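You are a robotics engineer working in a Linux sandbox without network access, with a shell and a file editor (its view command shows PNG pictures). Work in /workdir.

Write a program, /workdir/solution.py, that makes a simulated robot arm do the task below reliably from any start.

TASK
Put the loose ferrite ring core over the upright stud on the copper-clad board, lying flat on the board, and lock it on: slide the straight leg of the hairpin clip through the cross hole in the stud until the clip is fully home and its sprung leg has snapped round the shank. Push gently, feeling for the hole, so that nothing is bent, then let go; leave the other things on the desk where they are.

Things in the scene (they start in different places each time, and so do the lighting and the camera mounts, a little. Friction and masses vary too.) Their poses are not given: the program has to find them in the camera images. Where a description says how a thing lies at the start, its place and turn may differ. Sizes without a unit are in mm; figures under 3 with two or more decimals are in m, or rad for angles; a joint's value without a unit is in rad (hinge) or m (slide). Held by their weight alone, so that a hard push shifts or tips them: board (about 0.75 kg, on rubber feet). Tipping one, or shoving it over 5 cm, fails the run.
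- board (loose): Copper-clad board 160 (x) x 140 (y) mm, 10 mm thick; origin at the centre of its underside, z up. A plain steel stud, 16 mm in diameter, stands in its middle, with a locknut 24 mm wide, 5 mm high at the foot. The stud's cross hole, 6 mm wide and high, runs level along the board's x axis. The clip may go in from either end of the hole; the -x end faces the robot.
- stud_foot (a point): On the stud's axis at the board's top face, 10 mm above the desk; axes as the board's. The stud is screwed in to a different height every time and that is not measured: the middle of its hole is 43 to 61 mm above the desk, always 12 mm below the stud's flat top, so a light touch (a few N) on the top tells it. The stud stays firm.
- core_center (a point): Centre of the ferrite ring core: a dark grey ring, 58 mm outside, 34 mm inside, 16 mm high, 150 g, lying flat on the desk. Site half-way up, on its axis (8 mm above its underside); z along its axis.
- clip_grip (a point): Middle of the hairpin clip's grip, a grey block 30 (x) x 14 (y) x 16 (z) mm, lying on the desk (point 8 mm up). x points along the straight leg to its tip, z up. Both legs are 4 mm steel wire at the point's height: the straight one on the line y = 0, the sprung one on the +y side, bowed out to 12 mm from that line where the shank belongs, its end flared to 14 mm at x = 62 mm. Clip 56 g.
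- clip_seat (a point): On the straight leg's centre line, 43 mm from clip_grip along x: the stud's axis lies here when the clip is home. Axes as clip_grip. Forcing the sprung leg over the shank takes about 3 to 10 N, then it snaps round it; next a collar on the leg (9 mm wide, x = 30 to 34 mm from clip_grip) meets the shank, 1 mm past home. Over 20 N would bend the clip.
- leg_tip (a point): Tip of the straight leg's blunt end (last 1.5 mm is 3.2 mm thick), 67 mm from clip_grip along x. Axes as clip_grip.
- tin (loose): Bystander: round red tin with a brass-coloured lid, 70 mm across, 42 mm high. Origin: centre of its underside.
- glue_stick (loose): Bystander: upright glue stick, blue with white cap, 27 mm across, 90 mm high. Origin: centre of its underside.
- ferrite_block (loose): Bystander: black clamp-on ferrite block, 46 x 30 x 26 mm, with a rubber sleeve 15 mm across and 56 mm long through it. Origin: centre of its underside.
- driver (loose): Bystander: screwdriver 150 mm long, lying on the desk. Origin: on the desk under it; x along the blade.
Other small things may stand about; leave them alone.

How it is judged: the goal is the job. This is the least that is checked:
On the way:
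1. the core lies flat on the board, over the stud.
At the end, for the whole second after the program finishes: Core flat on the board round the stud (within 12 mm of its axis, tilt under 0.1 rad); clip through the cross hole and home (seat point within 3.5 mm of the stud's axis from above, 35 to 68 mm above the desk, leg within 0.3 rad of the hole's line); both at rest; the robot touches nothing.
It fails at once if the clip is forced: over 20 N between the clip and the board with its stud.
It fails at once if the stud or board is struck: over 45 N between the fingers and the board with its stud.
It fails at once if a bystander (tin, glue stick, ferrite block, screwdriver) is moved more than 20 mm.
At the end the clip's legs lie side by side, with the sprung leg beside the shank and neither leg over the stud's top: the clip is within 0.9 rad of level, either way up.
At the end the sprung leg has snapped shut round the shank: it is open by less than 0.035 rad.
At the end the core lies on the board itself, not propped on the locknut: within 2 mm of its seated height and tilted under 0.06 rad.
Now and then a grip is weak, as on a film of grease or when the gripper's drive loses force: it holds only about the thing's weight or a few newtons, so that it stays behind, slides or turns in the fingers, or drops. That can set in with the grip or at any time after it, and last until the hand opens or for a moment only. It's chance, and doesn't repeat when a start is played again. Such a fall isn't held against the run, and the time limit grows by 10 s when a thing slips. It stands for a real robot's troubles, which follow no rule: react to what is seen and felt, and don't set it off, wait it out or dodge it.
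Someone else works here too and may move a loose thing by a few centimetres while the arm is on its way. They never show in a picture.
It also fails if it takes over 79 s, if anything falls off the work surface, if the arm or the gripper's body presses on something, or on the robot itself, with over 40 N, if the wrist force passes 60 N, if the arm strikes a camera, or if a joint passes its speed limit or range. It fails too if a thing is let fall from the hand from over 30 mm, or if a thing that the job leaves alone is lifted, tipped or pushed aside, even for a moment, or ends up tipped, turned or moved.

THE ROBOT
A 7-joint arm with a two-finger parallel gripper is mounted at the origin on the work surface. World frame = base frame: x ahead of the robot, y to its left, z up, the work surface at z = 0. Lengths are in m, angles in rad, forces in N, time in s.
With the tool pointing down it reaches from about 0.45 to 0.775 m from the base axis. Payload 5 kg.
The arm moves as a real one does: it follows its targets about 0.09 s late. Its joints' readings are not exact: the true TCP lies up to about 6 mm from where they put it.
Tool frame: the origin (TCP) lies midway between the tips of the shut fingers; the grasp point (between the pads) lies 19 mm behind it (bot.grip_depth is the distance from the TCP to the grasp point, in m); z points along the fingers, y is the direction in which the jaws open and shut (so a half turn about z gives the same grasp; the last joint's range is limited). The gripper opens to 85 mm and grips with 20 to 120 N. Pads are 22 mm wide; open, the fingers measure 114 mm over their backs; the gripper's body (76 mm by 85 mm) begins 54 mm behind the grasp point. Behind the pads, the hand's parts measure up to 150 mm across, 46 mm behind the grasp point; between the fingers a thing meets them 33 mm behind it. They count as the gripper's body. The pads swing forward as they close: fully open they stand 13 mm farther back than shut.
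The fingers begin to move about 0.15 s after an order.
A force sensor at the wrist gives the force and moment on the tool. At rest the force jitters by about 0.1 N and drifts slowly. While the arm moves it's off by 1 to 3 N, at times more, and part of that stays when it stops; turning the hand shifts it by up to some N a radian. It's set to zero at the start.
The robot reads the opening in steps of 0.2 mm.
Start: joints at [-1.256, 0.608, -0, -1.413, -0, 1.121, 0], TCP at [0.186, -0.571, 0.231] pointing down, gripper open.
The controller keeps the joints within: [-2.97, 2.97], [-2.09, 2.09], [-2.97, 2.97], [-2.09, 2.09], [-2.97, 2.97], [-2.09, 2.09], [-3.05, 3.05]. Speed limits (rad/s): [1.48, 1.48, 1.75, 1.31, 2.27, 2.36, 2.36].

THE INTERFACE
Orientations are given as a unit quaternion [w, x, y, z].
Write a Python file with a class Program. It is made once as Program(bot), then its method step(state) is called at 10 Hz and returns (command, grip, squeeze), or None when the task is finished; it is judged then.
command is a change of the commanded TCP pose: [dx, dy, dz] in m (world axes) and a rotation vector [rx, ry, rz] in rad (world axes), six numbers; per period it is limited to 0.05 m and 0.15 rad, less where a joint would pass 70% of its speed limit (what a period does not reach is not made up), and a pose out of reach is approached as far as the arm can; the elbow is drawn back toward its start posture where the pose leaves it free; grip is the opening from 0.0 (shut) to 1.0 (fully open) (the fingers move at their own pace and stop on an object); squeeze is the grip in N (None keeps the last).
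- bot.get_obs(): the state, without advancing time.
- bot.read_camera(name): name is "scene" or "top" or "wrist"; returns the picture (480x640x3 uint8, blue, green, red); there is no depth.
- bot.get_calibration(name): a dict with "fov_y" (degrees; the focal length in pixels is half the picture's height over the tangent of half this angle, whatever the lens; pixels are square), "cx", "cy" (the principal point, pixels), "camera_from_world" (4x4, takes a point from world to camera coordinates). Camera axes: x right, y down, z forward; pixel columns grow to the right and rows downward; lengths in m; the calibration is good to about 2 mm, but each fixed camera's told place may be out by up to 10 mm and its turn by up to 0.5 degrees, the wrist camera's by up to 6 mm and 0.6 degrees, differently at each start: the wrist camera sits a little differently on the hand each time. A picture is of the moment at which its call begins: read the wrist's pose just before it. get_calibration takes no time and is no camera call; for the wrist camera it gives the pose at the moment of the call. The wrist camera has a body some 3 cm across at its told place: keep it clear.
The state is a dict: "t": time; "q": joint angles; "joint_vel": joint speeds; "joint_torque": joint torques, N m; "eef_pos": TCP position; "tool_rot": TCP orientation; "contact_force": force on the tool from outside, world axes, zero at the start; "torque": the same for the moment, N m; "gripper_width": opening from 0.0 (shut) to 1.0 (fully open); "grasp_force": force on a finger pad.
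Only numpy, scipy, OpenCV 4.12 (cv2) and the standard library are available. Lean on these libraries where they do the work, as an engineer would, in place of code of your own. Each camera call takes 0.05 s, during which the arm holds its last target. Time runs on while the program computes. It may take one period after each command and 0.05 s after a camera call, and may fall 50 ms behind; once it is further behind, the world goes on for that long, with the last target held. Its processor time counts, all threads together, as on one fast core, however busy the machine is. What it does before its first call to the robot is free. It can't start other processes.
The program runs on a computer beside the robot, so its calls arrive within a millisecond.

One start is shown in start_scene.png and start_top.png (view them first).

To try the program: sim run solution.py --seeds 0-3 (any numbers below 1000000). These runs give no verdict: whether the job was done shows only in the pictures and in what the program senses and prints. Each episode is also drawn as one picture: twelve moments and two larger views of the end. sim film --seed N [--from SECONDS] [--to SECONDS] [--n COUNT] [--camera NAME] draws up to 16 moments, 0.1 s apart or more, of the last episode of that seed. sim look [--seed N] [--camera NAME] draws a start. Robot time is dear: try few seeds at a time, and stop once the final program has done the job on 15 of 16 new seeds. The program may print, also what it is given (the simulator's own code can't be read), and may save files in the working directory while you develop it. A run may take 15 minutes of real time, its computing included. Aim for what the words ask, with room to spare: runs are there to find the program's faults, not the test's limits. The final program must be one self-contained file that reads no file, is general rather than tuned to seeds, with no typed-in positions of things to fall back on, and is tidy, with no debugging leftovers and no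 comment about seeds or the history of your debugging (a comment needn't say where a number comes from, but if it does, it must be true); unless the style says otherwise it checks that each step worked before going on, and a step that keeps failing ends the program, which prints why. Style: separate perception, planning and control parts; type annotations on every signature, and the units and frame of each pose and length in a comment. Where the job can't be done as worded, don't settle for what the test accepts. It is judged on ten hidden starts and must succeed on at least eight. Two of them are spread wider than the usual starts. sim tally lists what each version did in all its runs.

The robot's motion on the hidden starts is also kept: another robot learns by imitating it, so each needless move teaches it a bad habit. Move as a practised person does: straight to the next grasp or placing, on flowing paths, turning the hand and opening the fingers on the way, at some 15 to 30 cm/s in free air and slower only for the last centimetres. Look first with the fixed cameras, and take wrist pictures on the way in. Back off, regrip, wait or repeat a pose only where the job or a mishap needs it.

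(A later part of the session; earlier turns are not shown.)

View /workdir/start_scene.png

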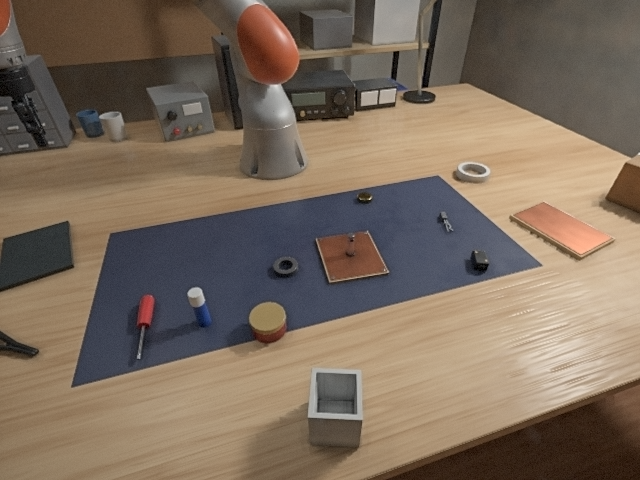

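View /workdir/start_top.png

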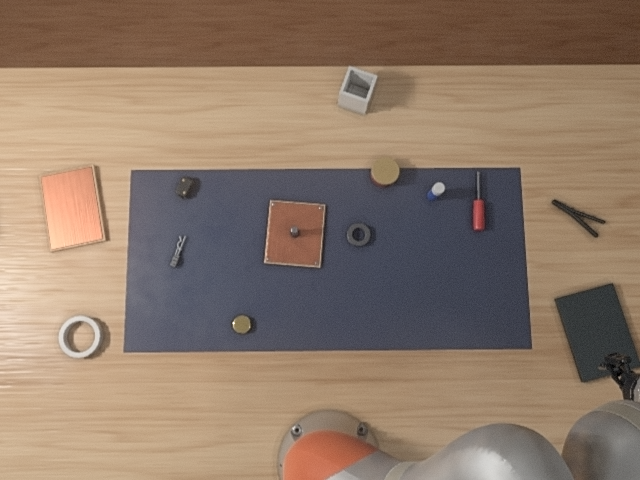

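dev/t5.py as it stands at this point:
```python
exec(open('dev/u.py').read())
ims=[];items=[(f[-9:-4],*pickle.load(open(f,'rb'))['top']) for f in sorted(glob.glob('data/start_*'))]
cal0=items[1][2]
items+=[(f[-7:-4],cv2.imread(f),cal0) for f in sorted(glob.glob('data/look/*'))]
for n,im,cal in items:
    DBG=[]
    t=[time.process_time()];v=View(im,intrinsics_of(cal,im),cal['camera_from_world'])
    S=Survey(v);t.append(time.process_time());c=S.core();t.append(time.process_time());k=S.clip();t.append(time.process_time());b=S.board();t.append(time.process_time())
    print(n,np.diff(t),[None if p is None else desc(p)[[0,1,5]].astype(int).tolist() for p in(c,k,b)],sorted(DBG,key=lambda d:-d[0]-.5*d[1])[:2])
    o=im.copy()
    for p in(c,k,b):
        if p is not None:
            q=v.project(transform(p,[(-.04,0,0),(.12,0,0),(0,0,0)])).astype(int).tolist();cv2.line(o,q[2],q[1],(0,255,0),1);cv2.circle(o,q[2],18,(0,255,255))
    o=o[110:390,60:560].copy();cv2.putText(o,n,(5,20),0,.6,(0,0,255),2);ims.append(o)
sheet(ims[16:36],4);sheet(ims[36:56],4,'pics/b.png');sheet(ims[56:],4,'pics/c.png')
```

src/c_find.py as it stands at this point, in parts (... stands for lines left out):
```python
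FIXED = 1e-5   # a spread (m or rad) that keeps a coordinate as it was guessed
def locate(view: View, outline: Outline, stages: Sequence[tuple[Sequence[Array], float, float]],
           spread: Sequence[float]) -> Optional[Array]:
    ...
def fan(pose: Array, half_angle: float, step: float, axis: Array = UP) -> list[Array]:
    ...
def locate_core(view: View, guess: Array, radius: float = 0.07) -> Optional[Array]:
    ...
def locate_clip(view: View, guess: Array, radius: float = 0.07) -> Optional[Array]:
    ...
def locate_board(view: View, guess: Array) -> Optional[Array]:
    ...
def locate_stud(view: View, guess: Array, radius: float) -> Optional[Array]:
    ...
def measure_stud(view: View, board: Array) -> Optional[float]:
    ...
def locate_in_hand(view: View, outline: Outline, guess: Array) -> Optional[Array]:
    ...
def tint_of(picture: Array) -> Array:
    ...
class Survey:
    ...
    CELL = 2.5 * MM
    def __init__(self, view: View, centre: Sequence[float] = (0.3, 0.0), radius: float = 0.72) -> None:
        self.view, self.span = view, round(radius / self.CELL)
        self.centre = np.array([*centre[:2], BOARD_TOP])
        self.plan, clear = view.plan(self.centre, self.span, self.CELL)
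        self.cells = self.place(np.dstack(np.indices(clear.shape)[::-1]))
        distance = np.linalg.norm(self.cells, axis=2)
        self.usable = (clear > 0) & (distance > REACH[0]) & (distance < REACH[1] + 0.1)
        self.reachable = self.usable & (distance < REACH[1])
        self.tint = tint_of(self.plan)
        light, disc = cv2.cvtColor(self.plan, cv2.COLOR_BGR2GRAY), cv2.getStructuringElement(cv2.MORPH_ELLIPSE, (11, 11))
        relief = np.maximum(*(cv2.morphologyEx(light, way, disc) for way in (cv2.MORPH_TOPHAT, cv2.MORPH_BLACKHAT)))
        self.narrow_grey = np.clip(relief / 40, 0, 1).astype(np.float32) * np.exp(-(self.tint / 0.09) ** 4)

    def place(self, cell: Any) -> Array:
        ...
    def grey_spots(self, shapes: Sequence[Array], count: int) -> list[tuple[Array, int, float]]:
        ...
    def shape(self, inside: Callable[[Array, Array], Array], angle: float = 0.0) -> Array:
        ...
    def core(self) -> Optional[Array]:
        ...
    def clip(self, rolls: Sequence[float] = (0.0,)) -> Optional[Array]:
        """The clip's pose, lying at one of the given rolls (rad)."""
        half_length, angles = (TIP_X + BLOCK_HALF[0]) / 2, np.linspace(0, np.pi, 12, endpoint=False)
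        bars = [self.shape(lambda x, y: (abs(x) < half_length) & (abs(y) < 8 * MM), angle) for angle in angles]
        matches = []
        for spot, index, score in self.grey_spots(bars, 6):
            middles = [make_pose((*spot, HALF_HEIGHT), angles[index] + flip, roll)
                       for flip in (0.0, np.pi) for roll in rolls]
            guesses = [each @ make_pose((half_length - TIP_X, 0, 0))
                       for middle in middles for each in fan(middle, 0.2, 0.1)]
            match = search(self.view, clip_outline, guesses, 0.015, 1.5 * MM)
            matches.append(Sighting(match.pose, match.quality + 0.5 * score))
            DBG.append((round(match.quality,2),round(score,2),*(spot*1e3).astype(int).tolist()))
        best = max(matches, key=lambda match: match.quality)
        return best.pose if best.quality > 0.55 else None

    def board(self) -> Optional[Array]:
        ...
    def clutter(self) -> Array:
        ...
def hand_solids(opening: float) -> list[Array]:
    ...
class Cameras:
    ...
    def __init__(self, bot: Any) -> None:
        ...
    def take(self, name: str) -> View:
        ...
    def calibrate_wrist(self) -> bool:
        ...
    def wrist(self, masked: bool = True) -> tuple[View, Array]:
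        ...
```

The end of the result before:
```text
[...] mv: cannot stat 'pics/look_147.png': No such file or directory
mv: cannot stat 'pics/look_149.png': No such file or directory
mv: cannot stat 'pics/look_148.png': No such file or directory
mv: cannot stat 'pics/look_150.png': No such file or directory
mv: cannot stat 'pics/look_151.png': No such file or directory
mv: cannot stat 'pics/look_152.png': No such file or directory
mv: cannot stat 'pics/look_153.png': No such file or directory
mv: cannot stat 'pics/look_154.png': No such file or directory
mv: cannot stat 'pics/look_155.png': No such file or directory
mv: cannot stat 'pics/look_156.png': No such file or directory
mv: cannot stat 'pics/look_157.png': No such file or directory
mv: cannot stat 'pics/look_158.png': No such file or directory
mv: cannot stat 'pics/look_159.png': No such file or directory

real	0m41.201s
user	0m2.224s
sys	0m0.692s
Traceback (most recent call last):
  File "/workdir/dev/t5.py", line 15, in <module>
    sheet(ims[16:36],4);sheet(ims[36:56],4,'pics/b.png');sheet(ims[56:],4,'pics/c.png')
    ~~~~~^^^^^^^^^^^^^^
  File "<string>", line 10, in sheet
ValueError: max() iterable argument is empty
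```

```bash
cd /workdir; ls -lt pics | head -20; ls pics | wc -l
```

```text
total 60140
-rw-r--r-- 1 agent agent  399881 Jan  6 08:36 look_61.png
-rw-r--r-- 1 agent agent  393640 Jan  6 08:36 look_60.png
-rw-r--r-- 1 agent agent  405681 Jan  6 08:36 look_59.png
-rw-r--r-- 1 agent agent  397873 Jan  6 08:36 look_58.png
-rw-r--r-- 1 agent agent  396544 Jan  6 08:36 look_57.png
-rw-r--r-- 1 agent agent  402279 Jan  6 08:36 look_56.png
-rw-r--r-- 1 agent agent  397842 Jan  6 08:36 look_55.png
-rw-r--r-- 1 agent agent  398101 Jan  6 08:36 look_54.png
-rw-r--r-- 1 agent agent  402475 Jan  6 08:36 look_53.png
-rw-r--r-- 1 agent agent  398610 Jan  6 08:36 look_52.png
-rw-r--r-- 1 agent agent  393749 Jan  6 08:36 look_50.png
-rw-r--r-- 1 agent agent  395235 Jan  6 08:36 look_51.png
-rw-r--r-- 1 agent agent  393516 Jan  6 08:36 look_49.png
-rw-r--r-- 1 agent agent  393710 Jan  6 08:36 look_48.png
-rw-r--r-- 1 agent agent  396379 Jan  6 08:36 look_47.png
-rw-r--r-- 1 agent agent  396350 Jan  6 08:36 look_46.png
-rw-r--r-- 1 agent agent  398698 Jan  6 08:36 look_45.png
-rw-r--r-- 1 agent agent  395327 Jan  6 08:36 look_44.png
-rw-r--r-- 1 agent agent  395822 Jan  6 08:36 look_42.png
74
```

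```bash
cd /workdir; rm pics/look_1.png; mv pics/look_*.png data/look/; sed -i "s/f\[-7:-4\]/f[15:-4]/" dev/t5.py; python3 dev/t5.py | tail -60
```

View /workdir/pics/a.png

```text
10 [0.07 0.09 0.23 0.03] [[528, -64, 0], [489, 234, -5], [466, 93, -10]] [(0.57, 0.68, 515, 235), (0.36, 0.49, 265, 617)]
11 [0.06 0.1  0.26 0.03] [[518, 268, 0], [403, -273, 3], [574, 120, -10]] [(0.56, 0.75, 427, -270), (0.42, 0.47, 290, 635)]
12 [0.05 0.07 0.26 0.04] [[494, -238, 0], [549, 262, -30], [501, 63, 0]] [(0.57, 0.73, 572, 252), (0.37, 0.48, 317, 572)]
13 [0.06 0.09 0.28 0.03] [[366, 234, 0], [436, -62, -30], [522, 53, 7]] [(0.57, 0.74, 457, -72), (0.38, 0.46, 255, 610)]
14 [0.05 0.09 0.29 0.03] [[434, -230, 0], [429, 402, 39], [651, 227, -26]] [(0.59, 0.7, 444, 417), (0.42, 0.52, 642, -370)]
15 [0.05 0.08 0.27 0.02] [[394, 264, 0], [506, -108, -5], [517, 27, 4]] [(0.56, 0.73, 532, -110), (0.39, 0.47, 292, 562)]
16 [0.05 0.08 0.33 0.03] [[458, 196, 0], [584, -285, 0], [592, 37, 8]] [(0.62, 0.72, 610, -282), (0.47, 0.65, -35, -607)]
17 [0.05 0.07 0.24 0.03] [[444, -108, 0], [499, 231, -20], [643, 63, 16]] [(0.55, 0.7, 522, 225), (0.37, 0.45, 635, -325)]
18 [0.06 0.13 0.29 0.03] [[570, -122, 0], [421, 264, 33], [544, 116, 23]] [(0.53, 0.65, 440, 277), (0.4, 0.5, 632, -397)]
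19 [0.05 0.08 0.28 0.03] [[576, 420, 0], [402, -90, -45], [573, 37, -8]] [(0.63, 0.69, 422, -107), (0.4, 0.5, 582, -347)]
2 [0.05 0.07 0.26 0.03] [[472, 340, 0], [596, -180, -5], [612, 46, 2]] [(0.59, 0.81, 622, -180), (0.39, 0.49, 675, -415)]
20 [0.05 0.08 0.33 0.03] [[544, -174, 0], [437, 345, 24], [608, 96, -14]] [(0.61, 0.67, 459, 357), (0.44, 0.5, 650, -415)]
21 [0.05 0.07 0.3  0.03] [[602, 404, 0], [468, -147, -26], [604, 81, -19]] [(0.55, 0.72, 490, -157), (0.34, 0.47, 329, 575)]
22 [0.07 0.07 0.24 0.02] [[418, 260, 0], [415, -219, -15], [585, 43, 7]] [(0.59, 0.72, 442, -225), (0.38, 0.45, 300, 587)]
23 [0.05 0.07 0.25 0.03] [[426, -46, 0], [373, 355, 45], [552, 67, 3]] [(0.62, 0.59, 390, 375), (0.36, 0.45, 640, -377)]
24 [0.05 0.07 0.23 0.03] [[466, 254, 0], [475, -259, 9], [597, 40, -14]] [(0.57, 0.72, 500, -252), (0.34, 0.47, 292, 570)]
25 [0.05 0.07 0.24 0.03] [[468, -52, 0], [451, 348, 9], [547, 62, -17]] [(0.63, 0.73, 472, 352), (0.33, 0.48, 279, 650)]
26 [0.05 0.07 0.25 0.03] [[550, 420, 0], [583, -118, 45], [582, 87, 11]] [(0.58, 0.68, 600, -97), (0.34, 0.4, 267, 622)]
27 [0.05 0.07 0.27 0.02] [[514, 270, 0], [606, -198, -5], [528, 50, -15]] [(0.59, 0.74, 632, -200), (0.36, 0.47, 270, 597)]
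28 [0.05 0.07 0.24 0.03] [[540, 376, 0], [487, -212, -26], [502, 39, 23]] [(0.58, 0.72, 512, -222), (0.42, 0.44, 675, -360)]
29 [0.05 0.08 0.24 0.03] [[416, -70, 0], [553, 347, 33], [512, 62, 19]] [(0.56, 0.59, 572, 360), (0.36, 0.5, 652, -372)]
3 [0.05 0.07 0.25 0.03] [[348, 272, 0], [424, -197, 9], [527, 100, -10]] [(0.53, 0.73, 449, -190), (0.4, 0.53, 625, -332)]
30 [0.05 0.09 0.28 0.03] [[440, -148, 0], [412, 262, 24], [640, 139, -5]] [(0.57, 0.75, 435, 275), (0.4, 0.5, 625, -337)]
31 [0.06 0.09 0.26 0.03] [[620, -250, 0], [541, 243, -35], [535, 32, 20]] [(0.54, 0.75, 562, 230), (0.43, 0.45, 580, -347)]
32 [0.05 0.11 0.31 0.04] [[426, 382, 0], [471, -170, 0], [539, 51, -6]] [(0.6, 0.72, 497, -167), (0.42, 0.45, 622, -365)]
33 [0.07 0.08 0.4  0.05] [[640, -238, 0], [460, 271, 0], [557, 13, -19]] [(0.63, 0.66, 485, 272), (0.36, 0.41, 320, 572)]
34 [0.06 0.11 0.28 0.03] [[418, 326, 0], [540, -163, -20], [510, 98, 19]] [(0.56, 0.73, 565, -170), (0.4, 0.46, 625, -417)]
35 [0.05 0.14 0.29 0.03] [[496, 294, 0], [502, -200, -30], [577, 59, 3]] [(0.54, 0.66, 525, -210), (0.33, 0.45, 250, 582)]
36 [0.05 0.08 0.3  0.03] [[584, -206, 0], [500, 455, -41], [596, 87, 14]] [(0.56, 0.49, 520, 435), (0.36, 0.47, 285, 597)]
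37 [0.06 0.08 0.26 0.05] [[366, 336, 0], [472, -224, -30], [591, 176, 24]] [(0.57, 0.75, 495, -232), (0.27, 0.53, 10, -360)]
38 [0.06 0.08 0.27 0.03] [[474, 360, 0], [589, -228, -20], [547, 42, -7]] [(0.6, 0.77, 612, -235), (0.4, 0.49, 627, -375)]
39 [0.06 0.09 0.33 0.03] [[386, 276, 0], [519, -90, 48], [603, 44, 6]] [(0.5, 0.61, 535, -70), (0.34, 0.44, 292, 570)]
4 [0.05 0.09 0.31 0.03] [[520, 278, 0], [510, -218, 3], [569, 62, 18]] [(0.6, 0.67, 535, -215), (0.41, 0.46, 652, -362)]
40 [0.05 0.08 0.29 0.05] [[408, 274, 0], [509, -61, -15], [568, 116, 22]] [(0.57, 0.63, 535, -65), (0.4, 0.46, 659, -355)]
41 [0.09 0.11 0.24 0.02] [[528, -248, 0], [408, 251, -15], [552, 84, -24]] [(0.59, 0.71, 432, 247), (0.4, 0.42, 632, -400)]
42 [0.05 0.07 0.29 0.03] [[550, 364, 0], [391, -164, -26], [576, 103, -15]] [(0.58, 0.74, 415, -175), (0.36, 0.48, 267, 657)]
43 [0.05 0.08 0.28 0.05] [[600, 246, 0], [407, -216, -35], [571, 100, -17]] [(0.56, 0.75, 430, -230), (0.4, 0.46, 575, -332)]
44 [0.09 0.1  0.24 0.03] [[646, -146, 0], [372, 398, -11], [529, 39, 23]] [(0.49, 0.58, 395, 390), (0.4, 0.48, 622, -315)]
45 [0.05 0.12 0.36 0.03] [[610, -244, 0], [421, 380, 3], [561, 102, 7]] [(0.58, 0.62, 447, 382), (0.32, 0.49, 667, -397)]
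46 [0.05 0.07 0.32 0.05] [[446, 226, 0], [397, -225, -45], [567, 53, -21]] [(0.56, 0.68, 417, -242), (0.39, 0.47, 607, -317)]
47 [0.07 0.09 0.24 0.03] [[422, 220, 0], [394, -142, -26], [548, 55, -15]] [(0.6, 0.7, 417, -152), (0.38, 0.48, 265, 590)]
48 [0.07 0.09 0.28 0.04] [[382, 294, 0], [556, -70, -30], [575, 78, -9]] [(0.52, 0.68, 577, -80), (0.4, 0.45, 600, -377)]
49 [0.06 0.09 0.27 0.04] [[540, -246, 0], [480, 430, -45], [587, 91, 2]] [(0.54, 0.54, 500, 415), (0.43, 0.47, -35, -620)]
5 [0.06 0.07 0.24 0.03] [[332, 448, 0], [504, -109, 0], [585, 101, -23]] [(0.63, 0.67, 530, -107), (0.4, 0.5, 617, -325)]
50 [0.05 0.09 0.3  0.03] [[624, -128, 0], [346, 319, 54], [549, 79, 9]] [(0.58, 0.73, 360, 342), (0.41, 0.45, 632, -382)]
51 [0.05 0.09 0.28 0.03] [[512, -268, 0], [443, 409, 18], [525, 42, 10]] [(0.52, 0.7, 464, 417), (0.31, 0.47, 287, 637)]
52 [0.05 0.07 0.26 0.04] [[574, 314, 0], [542, -209, 33], [523, 118, -10]] [(0.6, 0.69, 560, -195), (0.45, 0.48, 637, -410)]
53 [0.07 0.08 0.25 0.03] [[576, -180, 0], [531, 408, 15], [554, 60, 7]] [(0.56, 0.62, 554, 415), (0.42, 0.48, 647, -400)]
54 [0.05 0.07 0.4  0.03] [[476, -164, 0], [454, 252, 18], [547, 44, 2]] [(0.55, 0.71, 477, 262), (0.41, 0.5, 645, -410)]
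55 [0.05 0.08 0.35 0.03] [[606, -224, 0], [408, 371, -15], [592, 82, 16]] [(0.56, 0.59, 432, 367), (0.34, 0.44, 322, 587)]
56 [0.05 0.08 0.3  0.03] [[420, -138, 0], [392, 429, 15], [556, 105, -17]] [(0.61, 0.67, 417, 437), (0.4, 0.51, 570, -372)]
57 [0.05 0.08 0.24 0.03] [[400, 282, 0], [540, -284, -26], [476, 50, 5]] [(0.57, 0.72, 565, -295), (0.41, 0.47, 250, 637)]
58 [0.06 0.1  0.27 0.06] [[538, -154, 0], [496, 287, -50], [519, 16, -21]] [(0.58, 0.66, 512, 270), (0.36, 0.43, 642, -395)]
59 [0.08 0.09 0.23 0.04] [[542, -196, 0], [456, 254, 0], [535, 122, -16]] [(0.53, 0.74, 482, 257), (0.41, 0.5, 590, -295)]
6 [0.06 0.08 0.27 0.03] [[504, -122, 0], [400, 222, 0], [593, 105, -20]] [(0.6, 0.66, 425, 225), (0.38, 0.45, 627, -360)]
60 [0.06 0.08 0.26 0.03] [[530, 272, 0], [540, -136, -5], [585, 105, 4]] [(0.54, 0.7, 565, -137), (0.4, 0.44, 640, -417)]
61 [0.05 0.09 0.34 0.03] [[346, 244, 0], [375, -167, -15], [569, 70, -11]] [(0.57, 0.71, 397, -170), (0.39, 0.44, 310, 565)]
7 [0.05 0.07 0.31 0.03] [[488, -186, 0], [399, 268, -20], [577, 109, -1]] [(0.56, 0.7, 422, 262), (0.34, 0.47, 302, 585)]
8 [0.05 0.07 0.25 0.03] [[532, 418, 0], [552, -227, 33], [597, 30, 0]] [(0.55, 0.64, 570, -215), (0.31, 0.5, 262, 625)]
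9 [0.06 0.08 0.3  0.03] [[378, -228, 0], [428, 281, -35], [584, 89, 11]] [(0.53, 0.76, 449, 267), (0.36, 0.48, 339, 597)]
```

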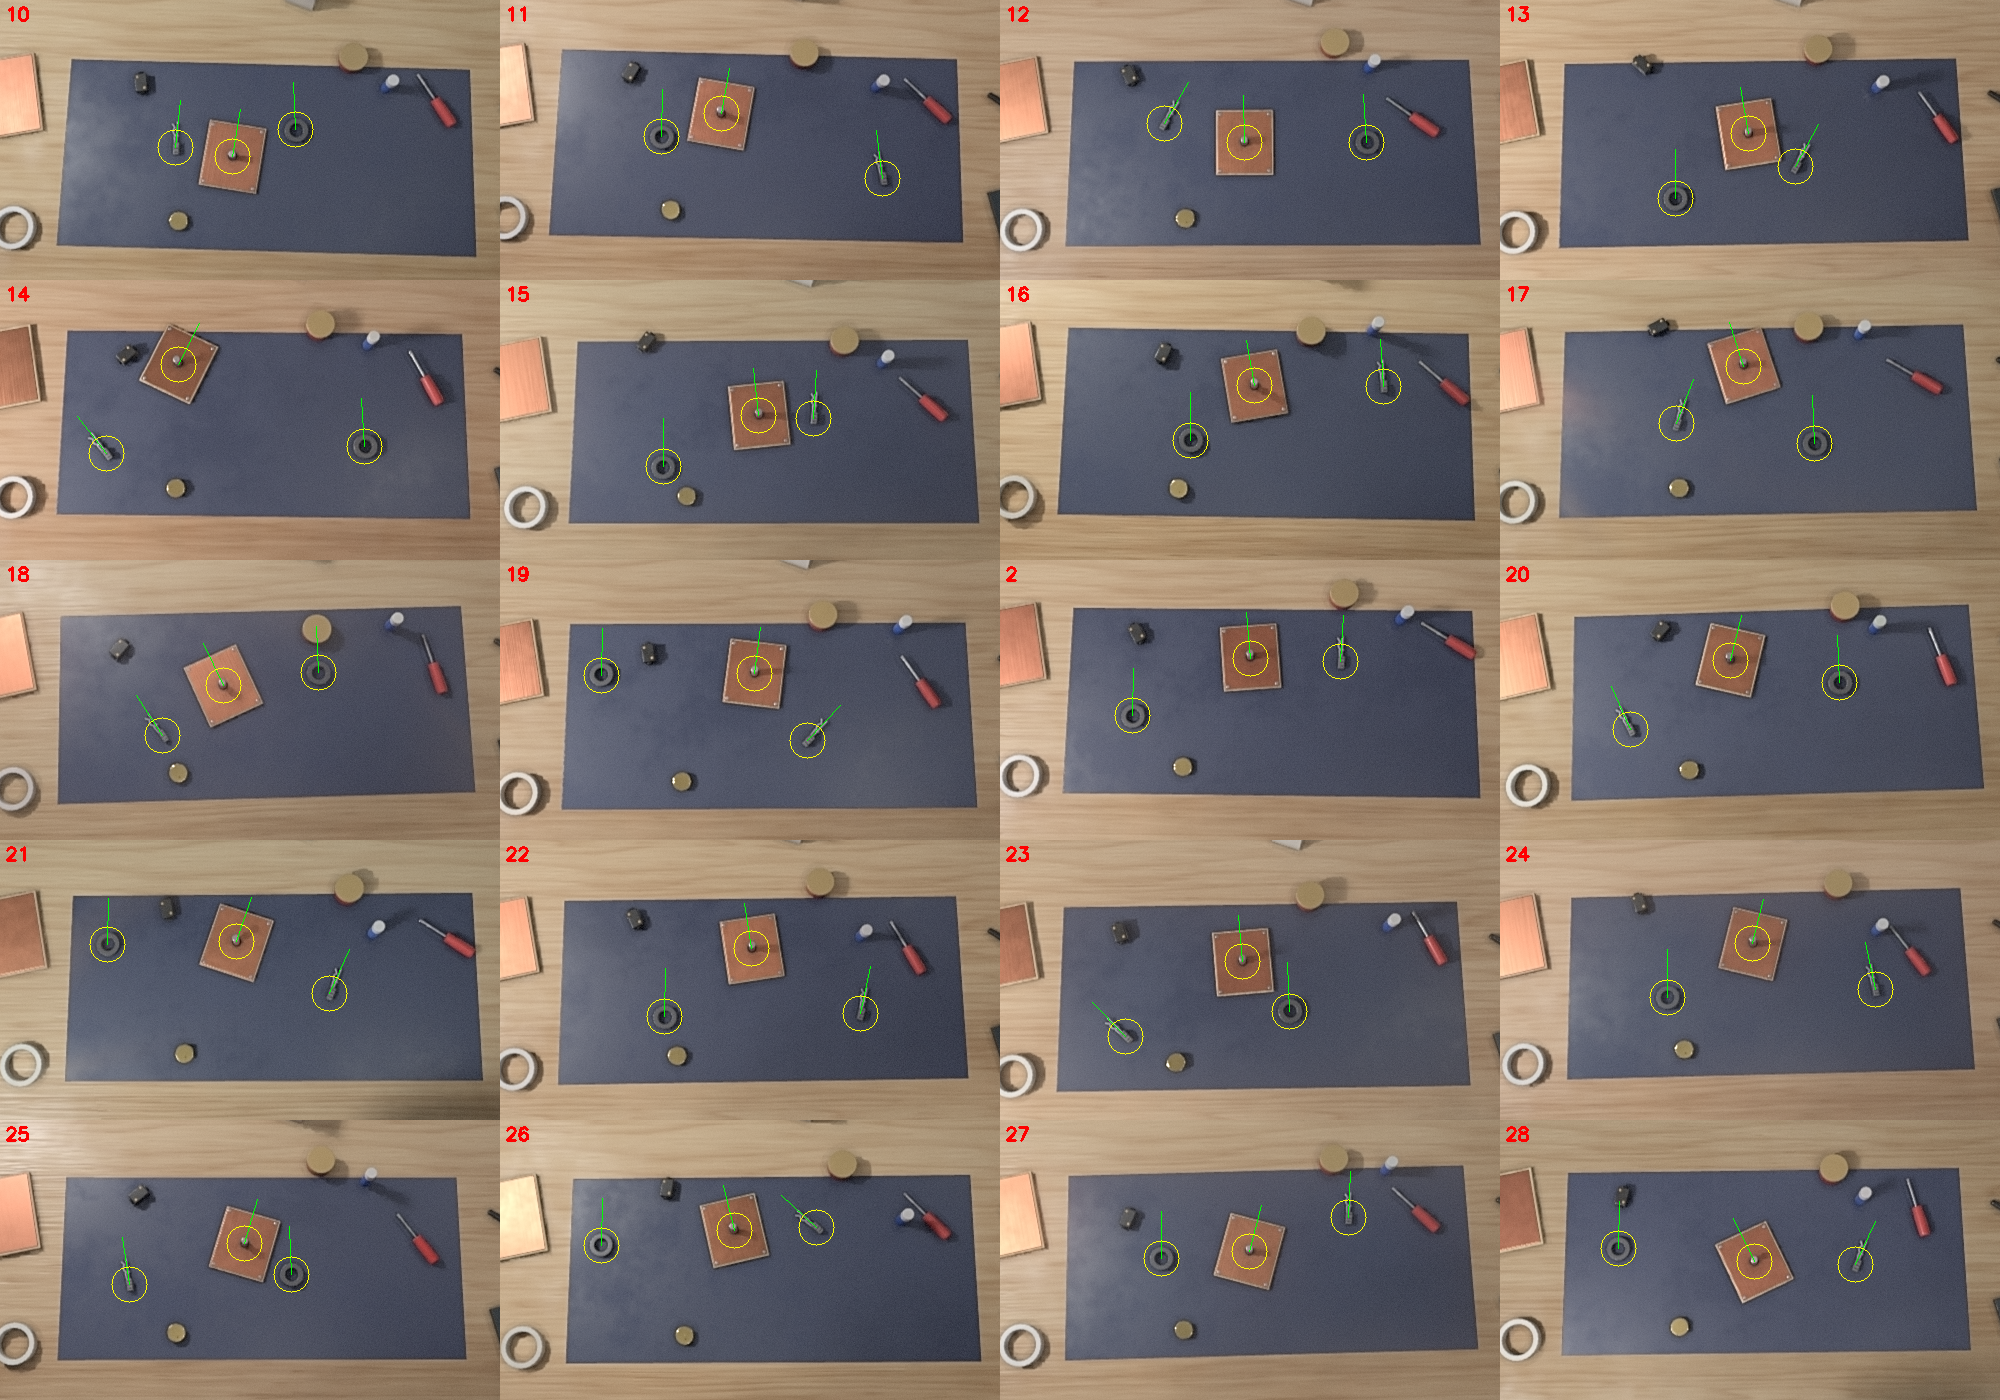

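```bash
cd /workdir; python3 - <<'E'
s=open('src/c_find.py').read()
s=s.replace("""            DBG.append((round(match.quality,2),round(score,2),*(spot*1e3).astype(int).tolist()))
""","").replace("self.grey_spots(bars, 6)","self.grey_spots(bars, 4)")
s=s.replace("self.reachable = self.usable & (distance < REACH[1])","self.reachable = self.usable & (distance < REACH[1]) & (self.cells[..., 0] > 0.1)")
open('src/c_find.py','w').write(s)
E
cat > src/d_plan.py <<'E'
# ======================================================================================
# Planning
# ======================================================================================

PERIOD = 0.1             # s
CRUISE_SPEED = 0.29      # m/s
CRUISE_HEIGHT = 0.145    # m: of the TCP; clears everything on the desk with a thing in hand
WRIST_RANGE = 2.95       # rad: how far the hand may be turned from pointing away from the base


@dataclass(frozen=True)
class Part:
    """A thing to be picked up, and how."""
    name: str
    outline: Outline
    locate: Callable[[View, Array], Optional[Array]]
    width: float        # m, between the pads
    opening: float      # m, of the hand on its way in
    tip_height: float   # m, of the fingertips above the thing's underside
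    squeeze: float      # N


# The core is held high up, which leaves room for the stud under the palm.
CORE = Part("core", core_outline, locate_core, 2 * CORE_RADIUS, 78 * MM, 5.5 * MM, 45.0)
CLIP = Part("clip", clip_outline, locate_clip, 2 * BLOCK_HALF[1], 34 * MM, 3 * MM, 70.0)


def bearing(position: Array) -> float:
    """Direction (rad, about the world's z axis) of a position (m, world frame) from the base."""
    return float(np.arctan2(position[1], position[0]))


def hand_down(position: Array, yaw: float) -> Array:
    """TCP pose (m, world frame) pointing down, with its x axis as near `yaw` (rad) as the wrist allows."""
    twist = np.clip(wrap(yaw - bearing(position)), -WRIST_RANGE, WRIST_RANGE)
    return make_pose(position, bearing(position) + twist, np.pi)


def grasp_pose(part: Part, pose: Array, yaw: float) -> Array:
    """TCP pose (m, world frame) for gripping a part that lies at `pose`, the hand turned to `yaw` (rad)."""
    return hand_down(pose[:3, 3] + UP * (part.tip_height - HALF_HEIGHT - pad_setback(part.width)), yaw)


def clear_yaw(position: Array, wanted: float, obstacles: Array) -> float:
    """The yaw (rad) nearest `wanted` at which the open hand at `position` stays clear of obstacles (m, world x, y)."""
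    offsets = obstacles - position[:2]
    offsets = offsets[np.linalg.norm(offsets, axis=1) > CORE_RADIUS + 8 * MM]
    half_hand, room_wanted = np.array([20 * MM, 75 * MM]), 25 * MM

    def cost(yaw: float) -> float:
        local = offsets @ make_pose((0, 0, 0), yaw)[:2, :2]
        room = np.linalg.norm(np.maximum(np.abs(local) - half_hand, 0), axis=1).min(initial=room_wanted)
        return abs(yaw - wanted) - 3 * room / room_wanted

    return float(min(wanted + np.linspace(-np.pi / 2, np.pi / 2, 25), key=cost))


class Trip:
    """One flowing move of the TCP: straight up, an arc round the base, straight down.

    The goal may be corrected under way. Poses are in m, world frame.
    """

    SPEED_UP, SLOW_DOWN, CORNERING, BRAKING = 0.7, 0.45, 0.9, 1.2   # m/s2
    TURN_RATE = 1.1                                                 # rad/s

    def __init__(self, start: Array, goal: Array, rise: float, drop: float, crest: float = CRUISE_HEIGHT,
                 drop_speed: float = 0.14, end_speed: float = 0.0) -> None:
        """`rise` and `drop` are the straight parts and `crest` the height of the arc (m); speeds in m/s."""
        first, last = self.polar(start), self.polar(goal)
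        lift = np.array([0.0, 0.0, 1.0, 0.0])
        leave, arrive = first + rise * lift, last + drop * lift
        across = np.linalg.norm(goal[:2, 3] - start[:2, 3])
        crest = min(crest, max(leave[2], arrive[2]) + across)
        high = [end + max(0.0, crest - end[2]) * lift for end in (leave, arrive)]
        arc = BPoly(np.array([leave, high[0], high[0], high[1], high[1], arrive])[:, None], [0, 1])
        distance, angle, height, twist = np.vstack([np.linspace(first, leave, 20, endpoint=False),
                                                    arc(np.linspace(0, 1, 120, endpoint=False)),
                                                    np.linspace(arrive, last, 40)]).T
        path = np.c_[distance * np.cos(angle), distance * np.sin(angle), height, angle + twist]
        metric = np.array([1, 1, 1, CRUISE_SPEED / self.TURN_RATE])   # turning counts as way to go
        self.path = path[np.append(True, np.linalg.norm(np.diff(path * metric, axis=0), axis=1) > 1e-7)]
        legs = np.diff(self.path * metric, axis=0)
        lengths = np.linalg.norm(legs, axis=1)
        self.marks = np.append(0.0, np.cumsum(lengths))
        bend = np.linalg.norm(np.diff(unit(legs), axis=0), axis=1) / lengths[1:]
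        self.limits = np.clip(np.sqrt(self.CORNERING / np.pad(bend + 1e-6, 1, mode="edge")), 0.1, CRUISE_SPEED)
        self.limits[self.marks >= self.marks[-1] - drop] = drop_speed
        self.limits[-1] = max(end_speed, 0.015)
        for i in reversed(range(len(lengths))):
            self.limits[i] = min(self.limits[i], np.sqrt(self.limits[i + 1] ** 2 + 2 * self.SLOW_DOWN * lengths[i]))
        self.way, self.speed = 0.0, 0.0
        self.correction = change_between(self.planned(0.0), start)
        self.wanted = np.zeros(6)
        self.aim(goal)

    @staticmethod
    def polar(pose: Array) -> Array:
        """Distance (m) and bearing (rad) from the base, height (m), and the hand's turn from that bearing (rad)."""
        position = pose[:3, 3]
        return np.array([np.hypot(*position[:2]), bearing(position), position[2], wrap(yaw_of(pose) - bearing(position))])

    def planned(self, way: float) -> Array:
        """The uncorrected pose `way` (m) along the path."""
        *position, yaw = (np.interp(way, self.marks, column) for column in self.path.T)
        return make_pose(position, yaw, np.pi)

    def aim(self, goal: Array) -> None:
        """Bend the rest of the move toward a new goal."""
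        self.wanted = change_between(self.planned(self.marks[-1]), goal)

    @property
    def remaining(self) -> float:
        """Way still to go (m)."""
        return float(self.marks[-1] - self.way)

    @property
    def unsettled(self) -> float:
        """How far (m) the fingers still are from the corrected path."""
        gap = self.wanted - self.correction
        return float(np.linalg.norm(gap[:3]) + 0.03 * np.linalg.norm(gap[3:]))

    @property
    def done(self) -> bool:
        """Whether the goal has been given out."""
        return self.remaining <= 0 and self.unsettled < 1e-6

    def advance(self, wait: bool = False) -> Array:
        """The pose for the next period; `wait` brakes along the path while corrections go on."""
        tick = PERIOD / 10
        for _ in range(10):
            limit = 0.0 if wait else np.sqrt(np.interp(self.way, self.marks, self.limits ** 2))
            self.speed = np.clip(limit, self.speed - self.BRAKING * tick, self.speed + self.SPEED_UP * tick)
            self.way = min(self.marks[-1], self.way + self.speed * tick)
        gap = self.unsettled
        share = 1.0 if gap < 0.7 * MM else min(0.5, 12 * MM / gap)
        turn = np.linalg.norm(self.wanted[3:] - self.correction[3:])
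        self.correction = self.correction + min(share, 0.08 / max(turn, 1e-9)) * (self.wanted - self.correction)
        return nudged(self.planned(self.way), self.correction)


E
cat > src/e_control.py <<'E'
# ======================================================================================
# Control
# ======================================================================================

Command = tuple[Array, float, float]          # change of the TCP's pose (m, rad, world axes), grip, squeeze (N)
Steps = Generator[Command, None, Any]


class Mishap(Exception):
    """A step did not work; it may be tried again."""


class Arm:
    """Turns wanted TCP poses (m, world frame) into one command per period, and watches the grip."""

    def __init__(self, state: dict[str, Any]) -> None:
        self.state = state
        self.target = tool_pose(state)
        self.opening = FULL_OPENING        # m, as ordered
        self.squeeze = CORE.squeeze        # N
        self.holding: Optional[Part] = None

    @property
    def pose(self) -> Array:
        """The TCP's measured pose."""
        return tool_pose(self.state)

    @property
    def force(self) -> Array:
        """Force on the tool (N, world axes)."""
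        return np.asarray(self.state["contact_force"], float)

    @property
    def width(self) -> float:
        """The measured opening (m)."""
        return float(self.state["gripper_width"]) * FULL_OPENING

    def send(self, pose: Array) -> Steps:
        """Command a pose for one period."""
        change = change_between(self.target, pose)
        self.target = pose
        yield change, self.opening / FULL_OPENING, self.squeeze
        # The arm trails by most of a step; any more is motion the controller has cut short.
        shortfall = change_between(self.target, self.pose) + 0.75 * change
        for part, slack in ((slice(0, 3), 4 * MM), (slice(3, 6), 0.03)):
            if np.linalg.norm(shortfall[part]) > slack + 0.5 * np.linalg.norm(change[part]):
                self.target = nudged(self.target, shortfall)
                break
        if self.holding and self.width < self.holding.width - 5 * MM:
            part, self.holding = self.holding, None
            raise Mishap(f"the {part.name} slipped out of the fingers")

    def stay(self, periods: int = 1) -> Steps:
        """Hold still."""
        for _ in range(periods):
            yield from self.send(self.target)

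    def slide(self, goal: Array, speed: float) -> Steps:
        """A short, smooth, straight move to a pose at a mean `speed` (m/s)."""
        start, change = self.target, change_between(self.target, goal)
        count = int(np.ceil(max(np.linalg.norm(change[:3]) / speed, np.linalg.norm(change[3:]) / 0.6, 1e-3) / PERIOD))
        for share in (1 - np.cos(np.linspace(0, np.pi, count + 1)[1:])) / 2:
            yield from self.send(nudged(start, share * change))

    def feel(self, direction: Array, distance: float, speed: float, threshold: float) -> Steps:
        """Creep along a direction (world axes) until `threshold` (N) resists; gives whether it did within `distance` (m)."""
        free = [-self.force @ direction]
        for _ in range(int(np.ceil(distance / (speed * PERIOD)))):
            yield from self.send(shifted(self.target, direction * speed * PERIOD))
            resistance = -self.force @ direction
            if resistance - np.median(free[-5:]) > threshold:
                return True
            free.append(resistance)
        return False

    def grip(self, part: Part) -> Steps:
        """Close the fingers on a part, and check that it is between them."""
        self.opening, self.squeeze = 0.0, part.squeeze
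        yield from self.stay(2)
        for _ in range(12):
            before = self.width
            yield from self.stay()
            if before - self.width < 0.8 * MM and self.width < part.opening - 3 * MM:
                break
        if abs(self.width - part.width) > 3.5 * MM:
            raise Mishap(f"the fingers closed to {self.width / MM:.0f} mm, not on the {part.name}")
        self.holding = part

    def release(self, part: Part) -> Steps:
        """Open the fingers until they are clear of a part."""
        self.holding, self.opening = None, part.opening
        for _ in range(10):
            yield from self.stay()
            if self.width > part.width + 6 * MM:
                return


E
cat > src/f_task.py <<'E'
# ======================================================================================
# The task
# ======================================================================================

class Job:
    def __init__(self, bot):
        self.cameras = Cameras(bot)
        self.arm = Arm(bot.get_obs())
        self.stud_heights = []

    def run(self):
        survey = Survey(self.cameras.take("top"))
        print(self.cameras.calibrate_wrist(), desc(self.cameras.mount_error))
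        self.board, core, clip = survey.board(), survey.core(), survey.clip()
        yaw = clear_yaw(core[:3, 3], (bearing(core[:3, 3]) + yaw_of(self.board)) / 2, survey.clutter())
        yield from self.pick(CORE, core, yaw, 0.0)
        yield from self.place_core()
        yield from self.pick(CLIP, clip, None, 0.07)
        yield from self.insert()

    def travel(self, trip, look, gate, marks=(0.19, 0.12, 0.07, 0.03)):
        arm = self.arm
        due, seen, misses = [gate + m for m in marks], False, 0
        while not trip.done:
            last_call = trip.remaining < gate + 0.03
            if (due and trip.remaining < due[0]) or (last_call and not seen):
                due = [m for m in due if m < trip.remaining]
                goal = look(*self.cameras.wrist())
                if goal is not None:
                    trip.aim(goal)
                    seen = seen or last_call
                elif last_call and not seen:
                    misses += 1
                    if misses > 3:
                        raise Mishap("not seen")
            wait = (last_call and not seen) or (trip.unsettled > 4 * MM and trip.remaining < gate + 2 * trip.unsettled)
            yield from arm.send(trip.advance(wait))
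            if np.linalg.norm(arm.force) > 14: raise Mishap("bump")

    def pick(self, part, pose, yaw, rise):
        arm = self.arm
        def look(view, tool):
            nonlocal pose
            found = part.locate(view, pose)
            print(f"{arm.state['t']:.2f}", part.name, round(tool[2, 3], 3), None if found is None else desc(found))
            if found is None: return None
            pose = found
            return goal()
        def goal(): return grasp_pose(part, pose, yaw_of(pose) if yaw is None else yaw)
        trip = Trip(arm.target, goal(), rise, 0.05)
        if rise:
            while trip.way < rise:
                yield from arm.send(trip.advance())
            view, tool = self.cameras.wrist()
            self.see_board(view)
            c = locate_core(view, shifted(self.board, UP * (BOARD_TOP + HALF_HEIGHT)), 0.015)
            print('core on board', None if c is None else desc(np.linalg.inv(self.board) @ c))
        arm.opening = part.opening
        yield from self.travel(trip, look, 0.035)
        yield from arm.grip(part)
        self.held = np.linalg.inv(arm.pose) @ pose
        if part is CORE: self.held = make_pose(self.held[:3, 3], 0, np.pi)
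        else: self.held = make_pose(self.held[:3, 3], 0, np.pi)
        self.held[1, 3] = 0
        print('held', desc(self.held), arm.width)

    def see_board(self, view):
        board = locate_board(view, self.board)
        h = None
        if board is not None:
            self.board = board
            h = measure_stud(view, board)
            if h is not None: self.stud_heights.append(h)
        print(f"{self.arm.state['t']:.2f}", 'board', None if board is None else desc(board), h)
        return board is not None

    def see_held(self, view, tool, part):
        held = locate_in_hand(view.within(tool), part.outline, self.held)
        print('   in hand', None if held is None else desc(held))
        if held is not None: self.held = held
        return view.without([view.edges(part.outline, tool @ self.held)[0]])

    def place_core(self):
        arm = self.arm
        def goal():
            tool = hand_down(self.board[:3, 3] + UP * (BOARD_TOP + HALF_HEIGHT + 3 * MM), yaw_of(self.board))
            return shifted(tool, -tool[:3, :3] @ self.held[:3, 3])
        def look(view, tool):
            return goal() if self.see_board(self.see_held(view, tool, CORE)) else None
        trip = Trip(arm.target, goal(), 0.03, 0.075, drop_speed=0.11, end_speed=0.012)
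        yield from self.travel(trip, look, 0.07, (0.19, 0.12, 0.07, 0.03, -0.01))
        z = arm.target[2, 3]
        ok = yield from arm.feel(-UP, 7 * MM, 0.012, 3)
        print('core touch', ok, (z - arm.pose[2, 3]) / MM, arm.force)
        yield from arm.send(arm.pose)
        yield from arm.release(CORE)

    def insert(self):
        arm = self.arm
        height = float(np.median(self.stud_heights))
        print('heights', np.array(self.stud_heights) * 1e3)
        stud = transform(self.board, UP * height)
        def at(ahead, above):
            tool = hand_down(stud, yaw_of(self.board) + yaw_of(self.held))
            tip = stud + ahead * self.board[:3, 0] + above * UP
            return shifted(tool, tip - transform(tool @ self.held, (TIP_X, 0, 0)))
        def look(view, tool):
            nonlocal stud
            view = self.see_held(view, tool, CLIP)
            if not self.see_board(view): return None
            stud = transform(self.board, UP * height)
            s = locate_stud(view, stud, 4 * MM)
            print('   stud', None if s is None else (s - stud) * 1e3)
            return at(-2 * MM, 7 * MM)
        trip = Trip(arm.target, at(-2 * MM, 7 * MM), 0.03, 0.015, drop_speed=0.06, end_speed=0.005)
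        yield from self.travel(trip, look, 0.005)
        ok = yield from arm.feel(-UP, 14 * MM, 0.005, 1.5)
        tip = transform(arm.pose @ self.held, (TIP_X, 0, 0))
        print('stud touch', ok, (tip[2] - WIRE_RADIUS - stud[2]) / MM, arm.force)
        stud[2] = tip[2] - WIRE_RADIUS
        yield from arm.send(shifted(arm.pose, UP * MM))
        view, tool = self.cameras.wrist()
        view = self.see_held(view, tool, CLIP)
        s = locate_stud(view, stud, 4 * MM)
        print('   stud', None if s is None else (s - stud) * 1e3)
        if s is not None: stud = s
        yield from arm.slide(at(-12 * MM, 3 * MM), 0.03)
        yield from arm.slide(at(-11 * MM, -12 * MM), 0.03)
        yield from arm.stay(1)
        f0 = arm.force
        for i, x in enumerate(np.arange(-11, 25.1, 0.5)):
            yield from arm.send(at(x * MM, -12 * MM))
            f = (arm.force - f0) @ self.board[:3, :3]
            if i % 12 == 0:
                view, tool = self.cameras.wrist()
                s = locate_stud(view, stud, 4 * MM)
                print('   stud', x, None if s is None else (s - stud) @ self.board[:3, :3] * 1e3)
            if np.linalg.norm(f) > 14: print('too much', x, f); break
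        yield from arm.send(shifted(arm.pose, -0.5 * MM * self.board[:3, 0]))
        self.cameras.wrist()
        yield from arm.release(CLIP)
        yield from arm.slide(shifted(arm.target, UP * 0.05), 0.1)
        self.cameras.wrist()


class Program:
    def __init__(self, bot):
        self.job = Job(bot)
        self.steps = self.job.run()

    def step(self, state):
        self.job.arm.state = state
        try:
            return next(self.steps, None)
        except Mishap as m:
            print('MISHAP', m)
E
cat > dev/tail.py <<'E'


# ---- development wrapper: records everything ----
import pickle as _pk, time as _tm
np.set_printoptions(suppress=True, linewidth=200, precision=2)
def desc(P): return np.r_[P[:3,3]*1e3,np.degrees(Rotation.from_matrix(P[:3,:3]).as_euler('xyz'))].round(2)
class _Bot:
    def __init__(s,b):
        s.b=b; s.grip_depth=b.grip_depth
        s.id=int(abs(b.get_calibration('top')['camera_from_world'][0,3])*1e7)%100000
        s.f=open('/workdir/data/run_%05d.pkl'%s.id,'wb'); print('id',s.id)
    def log(s,*a): _pk.dump(a,s.f); s.f.flush()
    def get_obs(s): return s.b.get_obs()
    def get_calibration(s,n): return s.b.get_calibration(n)
    def read_camera(s,n):
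        o=s.b.get_obs();c=s.b.get_calibration(n);im=s.b.read_camera(n);s.log('pic',n,o,c,im);return im
_P=Program
class Program(_P):
    def __init__(s,b):
        s._b=_Bot(b); super().__init__(s._b)
    def step(s,st):
        t=_tm.process_time();r=super().step(st);j=s.job
        s._b.log('step',st,r,j.arm.target,getattr(j,'board',None),getattr(j,'held',None),_tm.process_time()-t)
        if r is None:
            for c in ('scene','wrist'): s._b.read_camera(c)
        return r
E
cat > dev/build.sh <<'E'
cd /workdir; cat src/[a-f]_*.py > solution.py; cat solution.py dev/tail.py > dev/logged.py
E
cat >> dev/u.py <<'E'
def load(i):
    out=[];f=open('/workdir/data/run_%05d.pkl'%int(i),'rb')
    try:
        while 1: out.append(pickle.load(f))
    except Exception: pass
    return [o[1:] for o in out if o[0]=='step'],[o[1:] for o in out if o[0]=='pic']
E
sh dev/build.sh; sim run dev/logged.py --seeds 0-1
```

```text
seed 0: ran (27.96 s, 0.26 s of it while the program computed)
  peaks (forces smoothed over 0.04 s; joint_speed as a share of its limit): {'wrist_N': 36.11, 'joint_speed': 0.34}
  printed:
    id 28308
    True [-4.72  2.98 -1.85  0.   -0.   -0.65]
    2.16 core 0.155 [ 538.6  -208.58    8.03    0.     -0.      0.  ]
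    2.51 core 0.13 [ 537.21 -209.05    7.38    0.     -0.      0.  ]
    2.76 core 0.101 [ 536.4  -209.65    7.04    0.     -0.      0.  ]
    3.01 core 0.063 [ 536.54 -210.18    7.68    0.     -0.     -0.  ]
    held [ -0.17   0.    -7.1  180.     0.     0.  ] 0.05672306791569087
       in hand None
    5.06 board [574.11  42.18   6.31   0.     0.   -26.01] None
       in hand None
    5.41 board [572.82  43.93   3.34   0.     0.   -26.03] 0.0669745525458347
       in hand None
    5.66 board [571.6   42.95  -0.52   0.     0.   -25.63] None
       in hand None
    5.91 board [571.57  43.29   1.71   0.     0.   -26.22] None
       in hand None
    6.26 board [571.63  42.93   1.53   0.     0.   -26.02] None
    core touch True 4.689851390456894 [-7.39 -0.74 31.69]
    8.31 board [571.65  43.08   1.68   0.     0.   -26.26] 0.06898234771530225
    core on board None
    9.36 clip 0.138 [511.33 290.73   2.91   0.    -0.    22.81]
    9.61 clip 0.129 [512.13 288.61   4.58   0.    -0.    22.96]
    9.96 clip 0.098 [513.78 287.39   9.31   0.    -0.    22.99]
    10.21 clip 0.064 [514.02 287.26   9.47   0.    -0.    22.86]
    held [ -0.14   0.    -4.8  180.     0.     0.  ] 0.01203834894613583
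    heights [66.97 68.98]
       in hand [  -0.79    0.88   -5.17 -179.97   -5.96   -0.49]
    12.46 board [569.08  42.12  -1.33   0.     0.   -25.92] 0.07077881676916169
       stud [-0.3 -2.  -0. ]
       in hand [  -0.68    1.     -5.24 -179.98   -5.84   -0.8 ]
    12.71 board [569.62  42.23  -1.13   0.     0.   -25.89] 0.06848251640551707
       stud [-0.04 -1.28 -0.  ]
       in hand [  -1.04    0.7    -1.07 -179.97   -6.3     0.12]
    12.96 board [570.21  42.22  -0.82   0.     0.   -25.81] 0.06637969517709179
       stud [-0.07 -0.62 -0.  ]
       in hand [  -1.08    0.62   -1.05 -179.97   -6.5     0.17]
    13.31 board [570.69  42.37   0.07   0.     0.   -25.79] None
       stud [ 0.06 -0.45 -0.  ]
    stud touch False -8.63142360412058 [-0.89 -0.05 -0.27]
       in hand [  -0.99    0.95   -1.36 -179.97   -6.76   -0.15]
       stud [-0.46 -2.07  0.  ]
       stud -11.0 [ 0.54 -0.11  0.  ]
       stud -5.0 [-0.1  -0.07  0.  ]
       stud 1.0 [-0.57  0.03  0.  ]
       stud 7.0 [-1.09  0.02  0.  ]
       stud 13.0 [-0.19 -1.86  0.  ]
       stud 19.0 [ 0.27 -2.29  0.  ]
       stud 25.0 [-0.29 -2.2   0.  ]
seed 1: ran (28.71 s, 0.61 s of it while the program computed)
  peaks (forces smoothed over 0.04 s; joint_speed as a share of its limit): {'wrist_N': 43.5, 'joint_speed': 0.32}
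  printed:
    id 2062
    True [-3.78 -2.83 -1.42  0.   -0.   -0.36]
    4.96 core 0.133 [470.31 427.65   9.    -0.     0.    -0.  ]
    5.31 core 0.117 [469.72 427.16   7.71  -0.     0.    -0.  ]
    5.56 core 0.097 [469.95 426.25   7.42  -0.     0.     0.  ]
    5.81 core 0.066 [470.15 426.14   7.68   0.     0.     0.  ]
    held [ -0.24   0.    -7.09 180.     0.     0.  ] 0.056314988290398126
       in hand None
    8.06 board None None
       in hand None
    8.50 board [558.97 103.16  -0.12   0.    -0.    22.65] 0.05915055289686323
       in hand None
    8.71 board [559.19 103.27  -0.01   0.    -0.    22.6 ] 0.06002906267806729
       in hand None
    9.06 board [559.68 104.05   0.49   0.     0.    22.47] None
       in hand None
    9.41 board [560.32 104.19   0.75   0.     0.    22.45] None
    core touch True 4.481414742849014 [-6.64 -0.18 39.78]
    11.46 board [560.37 104.19   0.83   0.     0.    22.42] 0.05776390493686019
    core on board [ 0.61 -0.29 16.43 -0.   -0.   -0.  ]
    12.51 clip 0.138 [ 489.1  -154.19    8.79   -0.     -0.    -27.68]
    12.76 clip 0.132 [ 489.68 -153.98    8.76   -0.     -0.    -27.85]
    13.01 clip 0.115 [ 490.23 -153.83    8.87   -0.     -0.    -28.14]
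    13.26 clip 0.082 [ 490.65 -154.01    9.17   -0.     -0.    -28.19]
    held [ -0.13   0.    -4.8  180.     0.     0.  ] 0.01203834894613583
    heights [59.15 60.03 57.76]
       in hand [  1.22   0.22  -6.56 180.    -0.95   0.04]
    15.71 board [561.6  104.34   1.    -0.     0.    22.5 ] 0.05897047108990436
       stud [ 0.62  0.92 -0.  ]
       in hand [  0.99   0.19  -6.39 180.    -1.62   0.02]
    15.96 board [561.05 104.37   0.3   -0.     0.    22.45] 0.057448710788028975
       stud [ 0.81  0.46 -0.  ]
       in hand [   1.05    0.4    -6.71 -180.     -2.08   -0.31]
    16.21 board [560.75 104.04   0.01   0.     0.    22.46] None
       stud [0.86 0.24 0.  ]
       in hand [  1.24   0.44  -6.78 180.    -1.22  -0.17]
    16.46 board [560.69 103.69  -0.15   0.     0.    22.48] None
       stud [0.88 0.05 0.  ]
    stud touch True 2.924780275901921 [-0.18  0.98  2.01]
       in hand [  1.25   0.48  -7.03 180.    -1.34  -0.19]
       stud [ 1.3  0.1 -0. ]
       stud -11.0 [ 0.14 -0.09 -0.  ]
       stud -5.0 [ 0.14 -0.04 -0.  ]
       stud 1.0 [ 0.22  0.09 -0.  ]
       stud 7.0 [ 0.4   0.12 -0.  ]
       stud 13.0 [ 0.44  0.21 -0.  ]
       stud 19.0 [ 0.95 -0.99 -0.  ]
       stud 25.0 [ 1.06 -0.33 -0.  ]
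seed 0 drawn, picture: /workdir/pics/film_33_0.png
seed 1 drawn, picture: /workdir/pics/film_33_1.png
2 run
```

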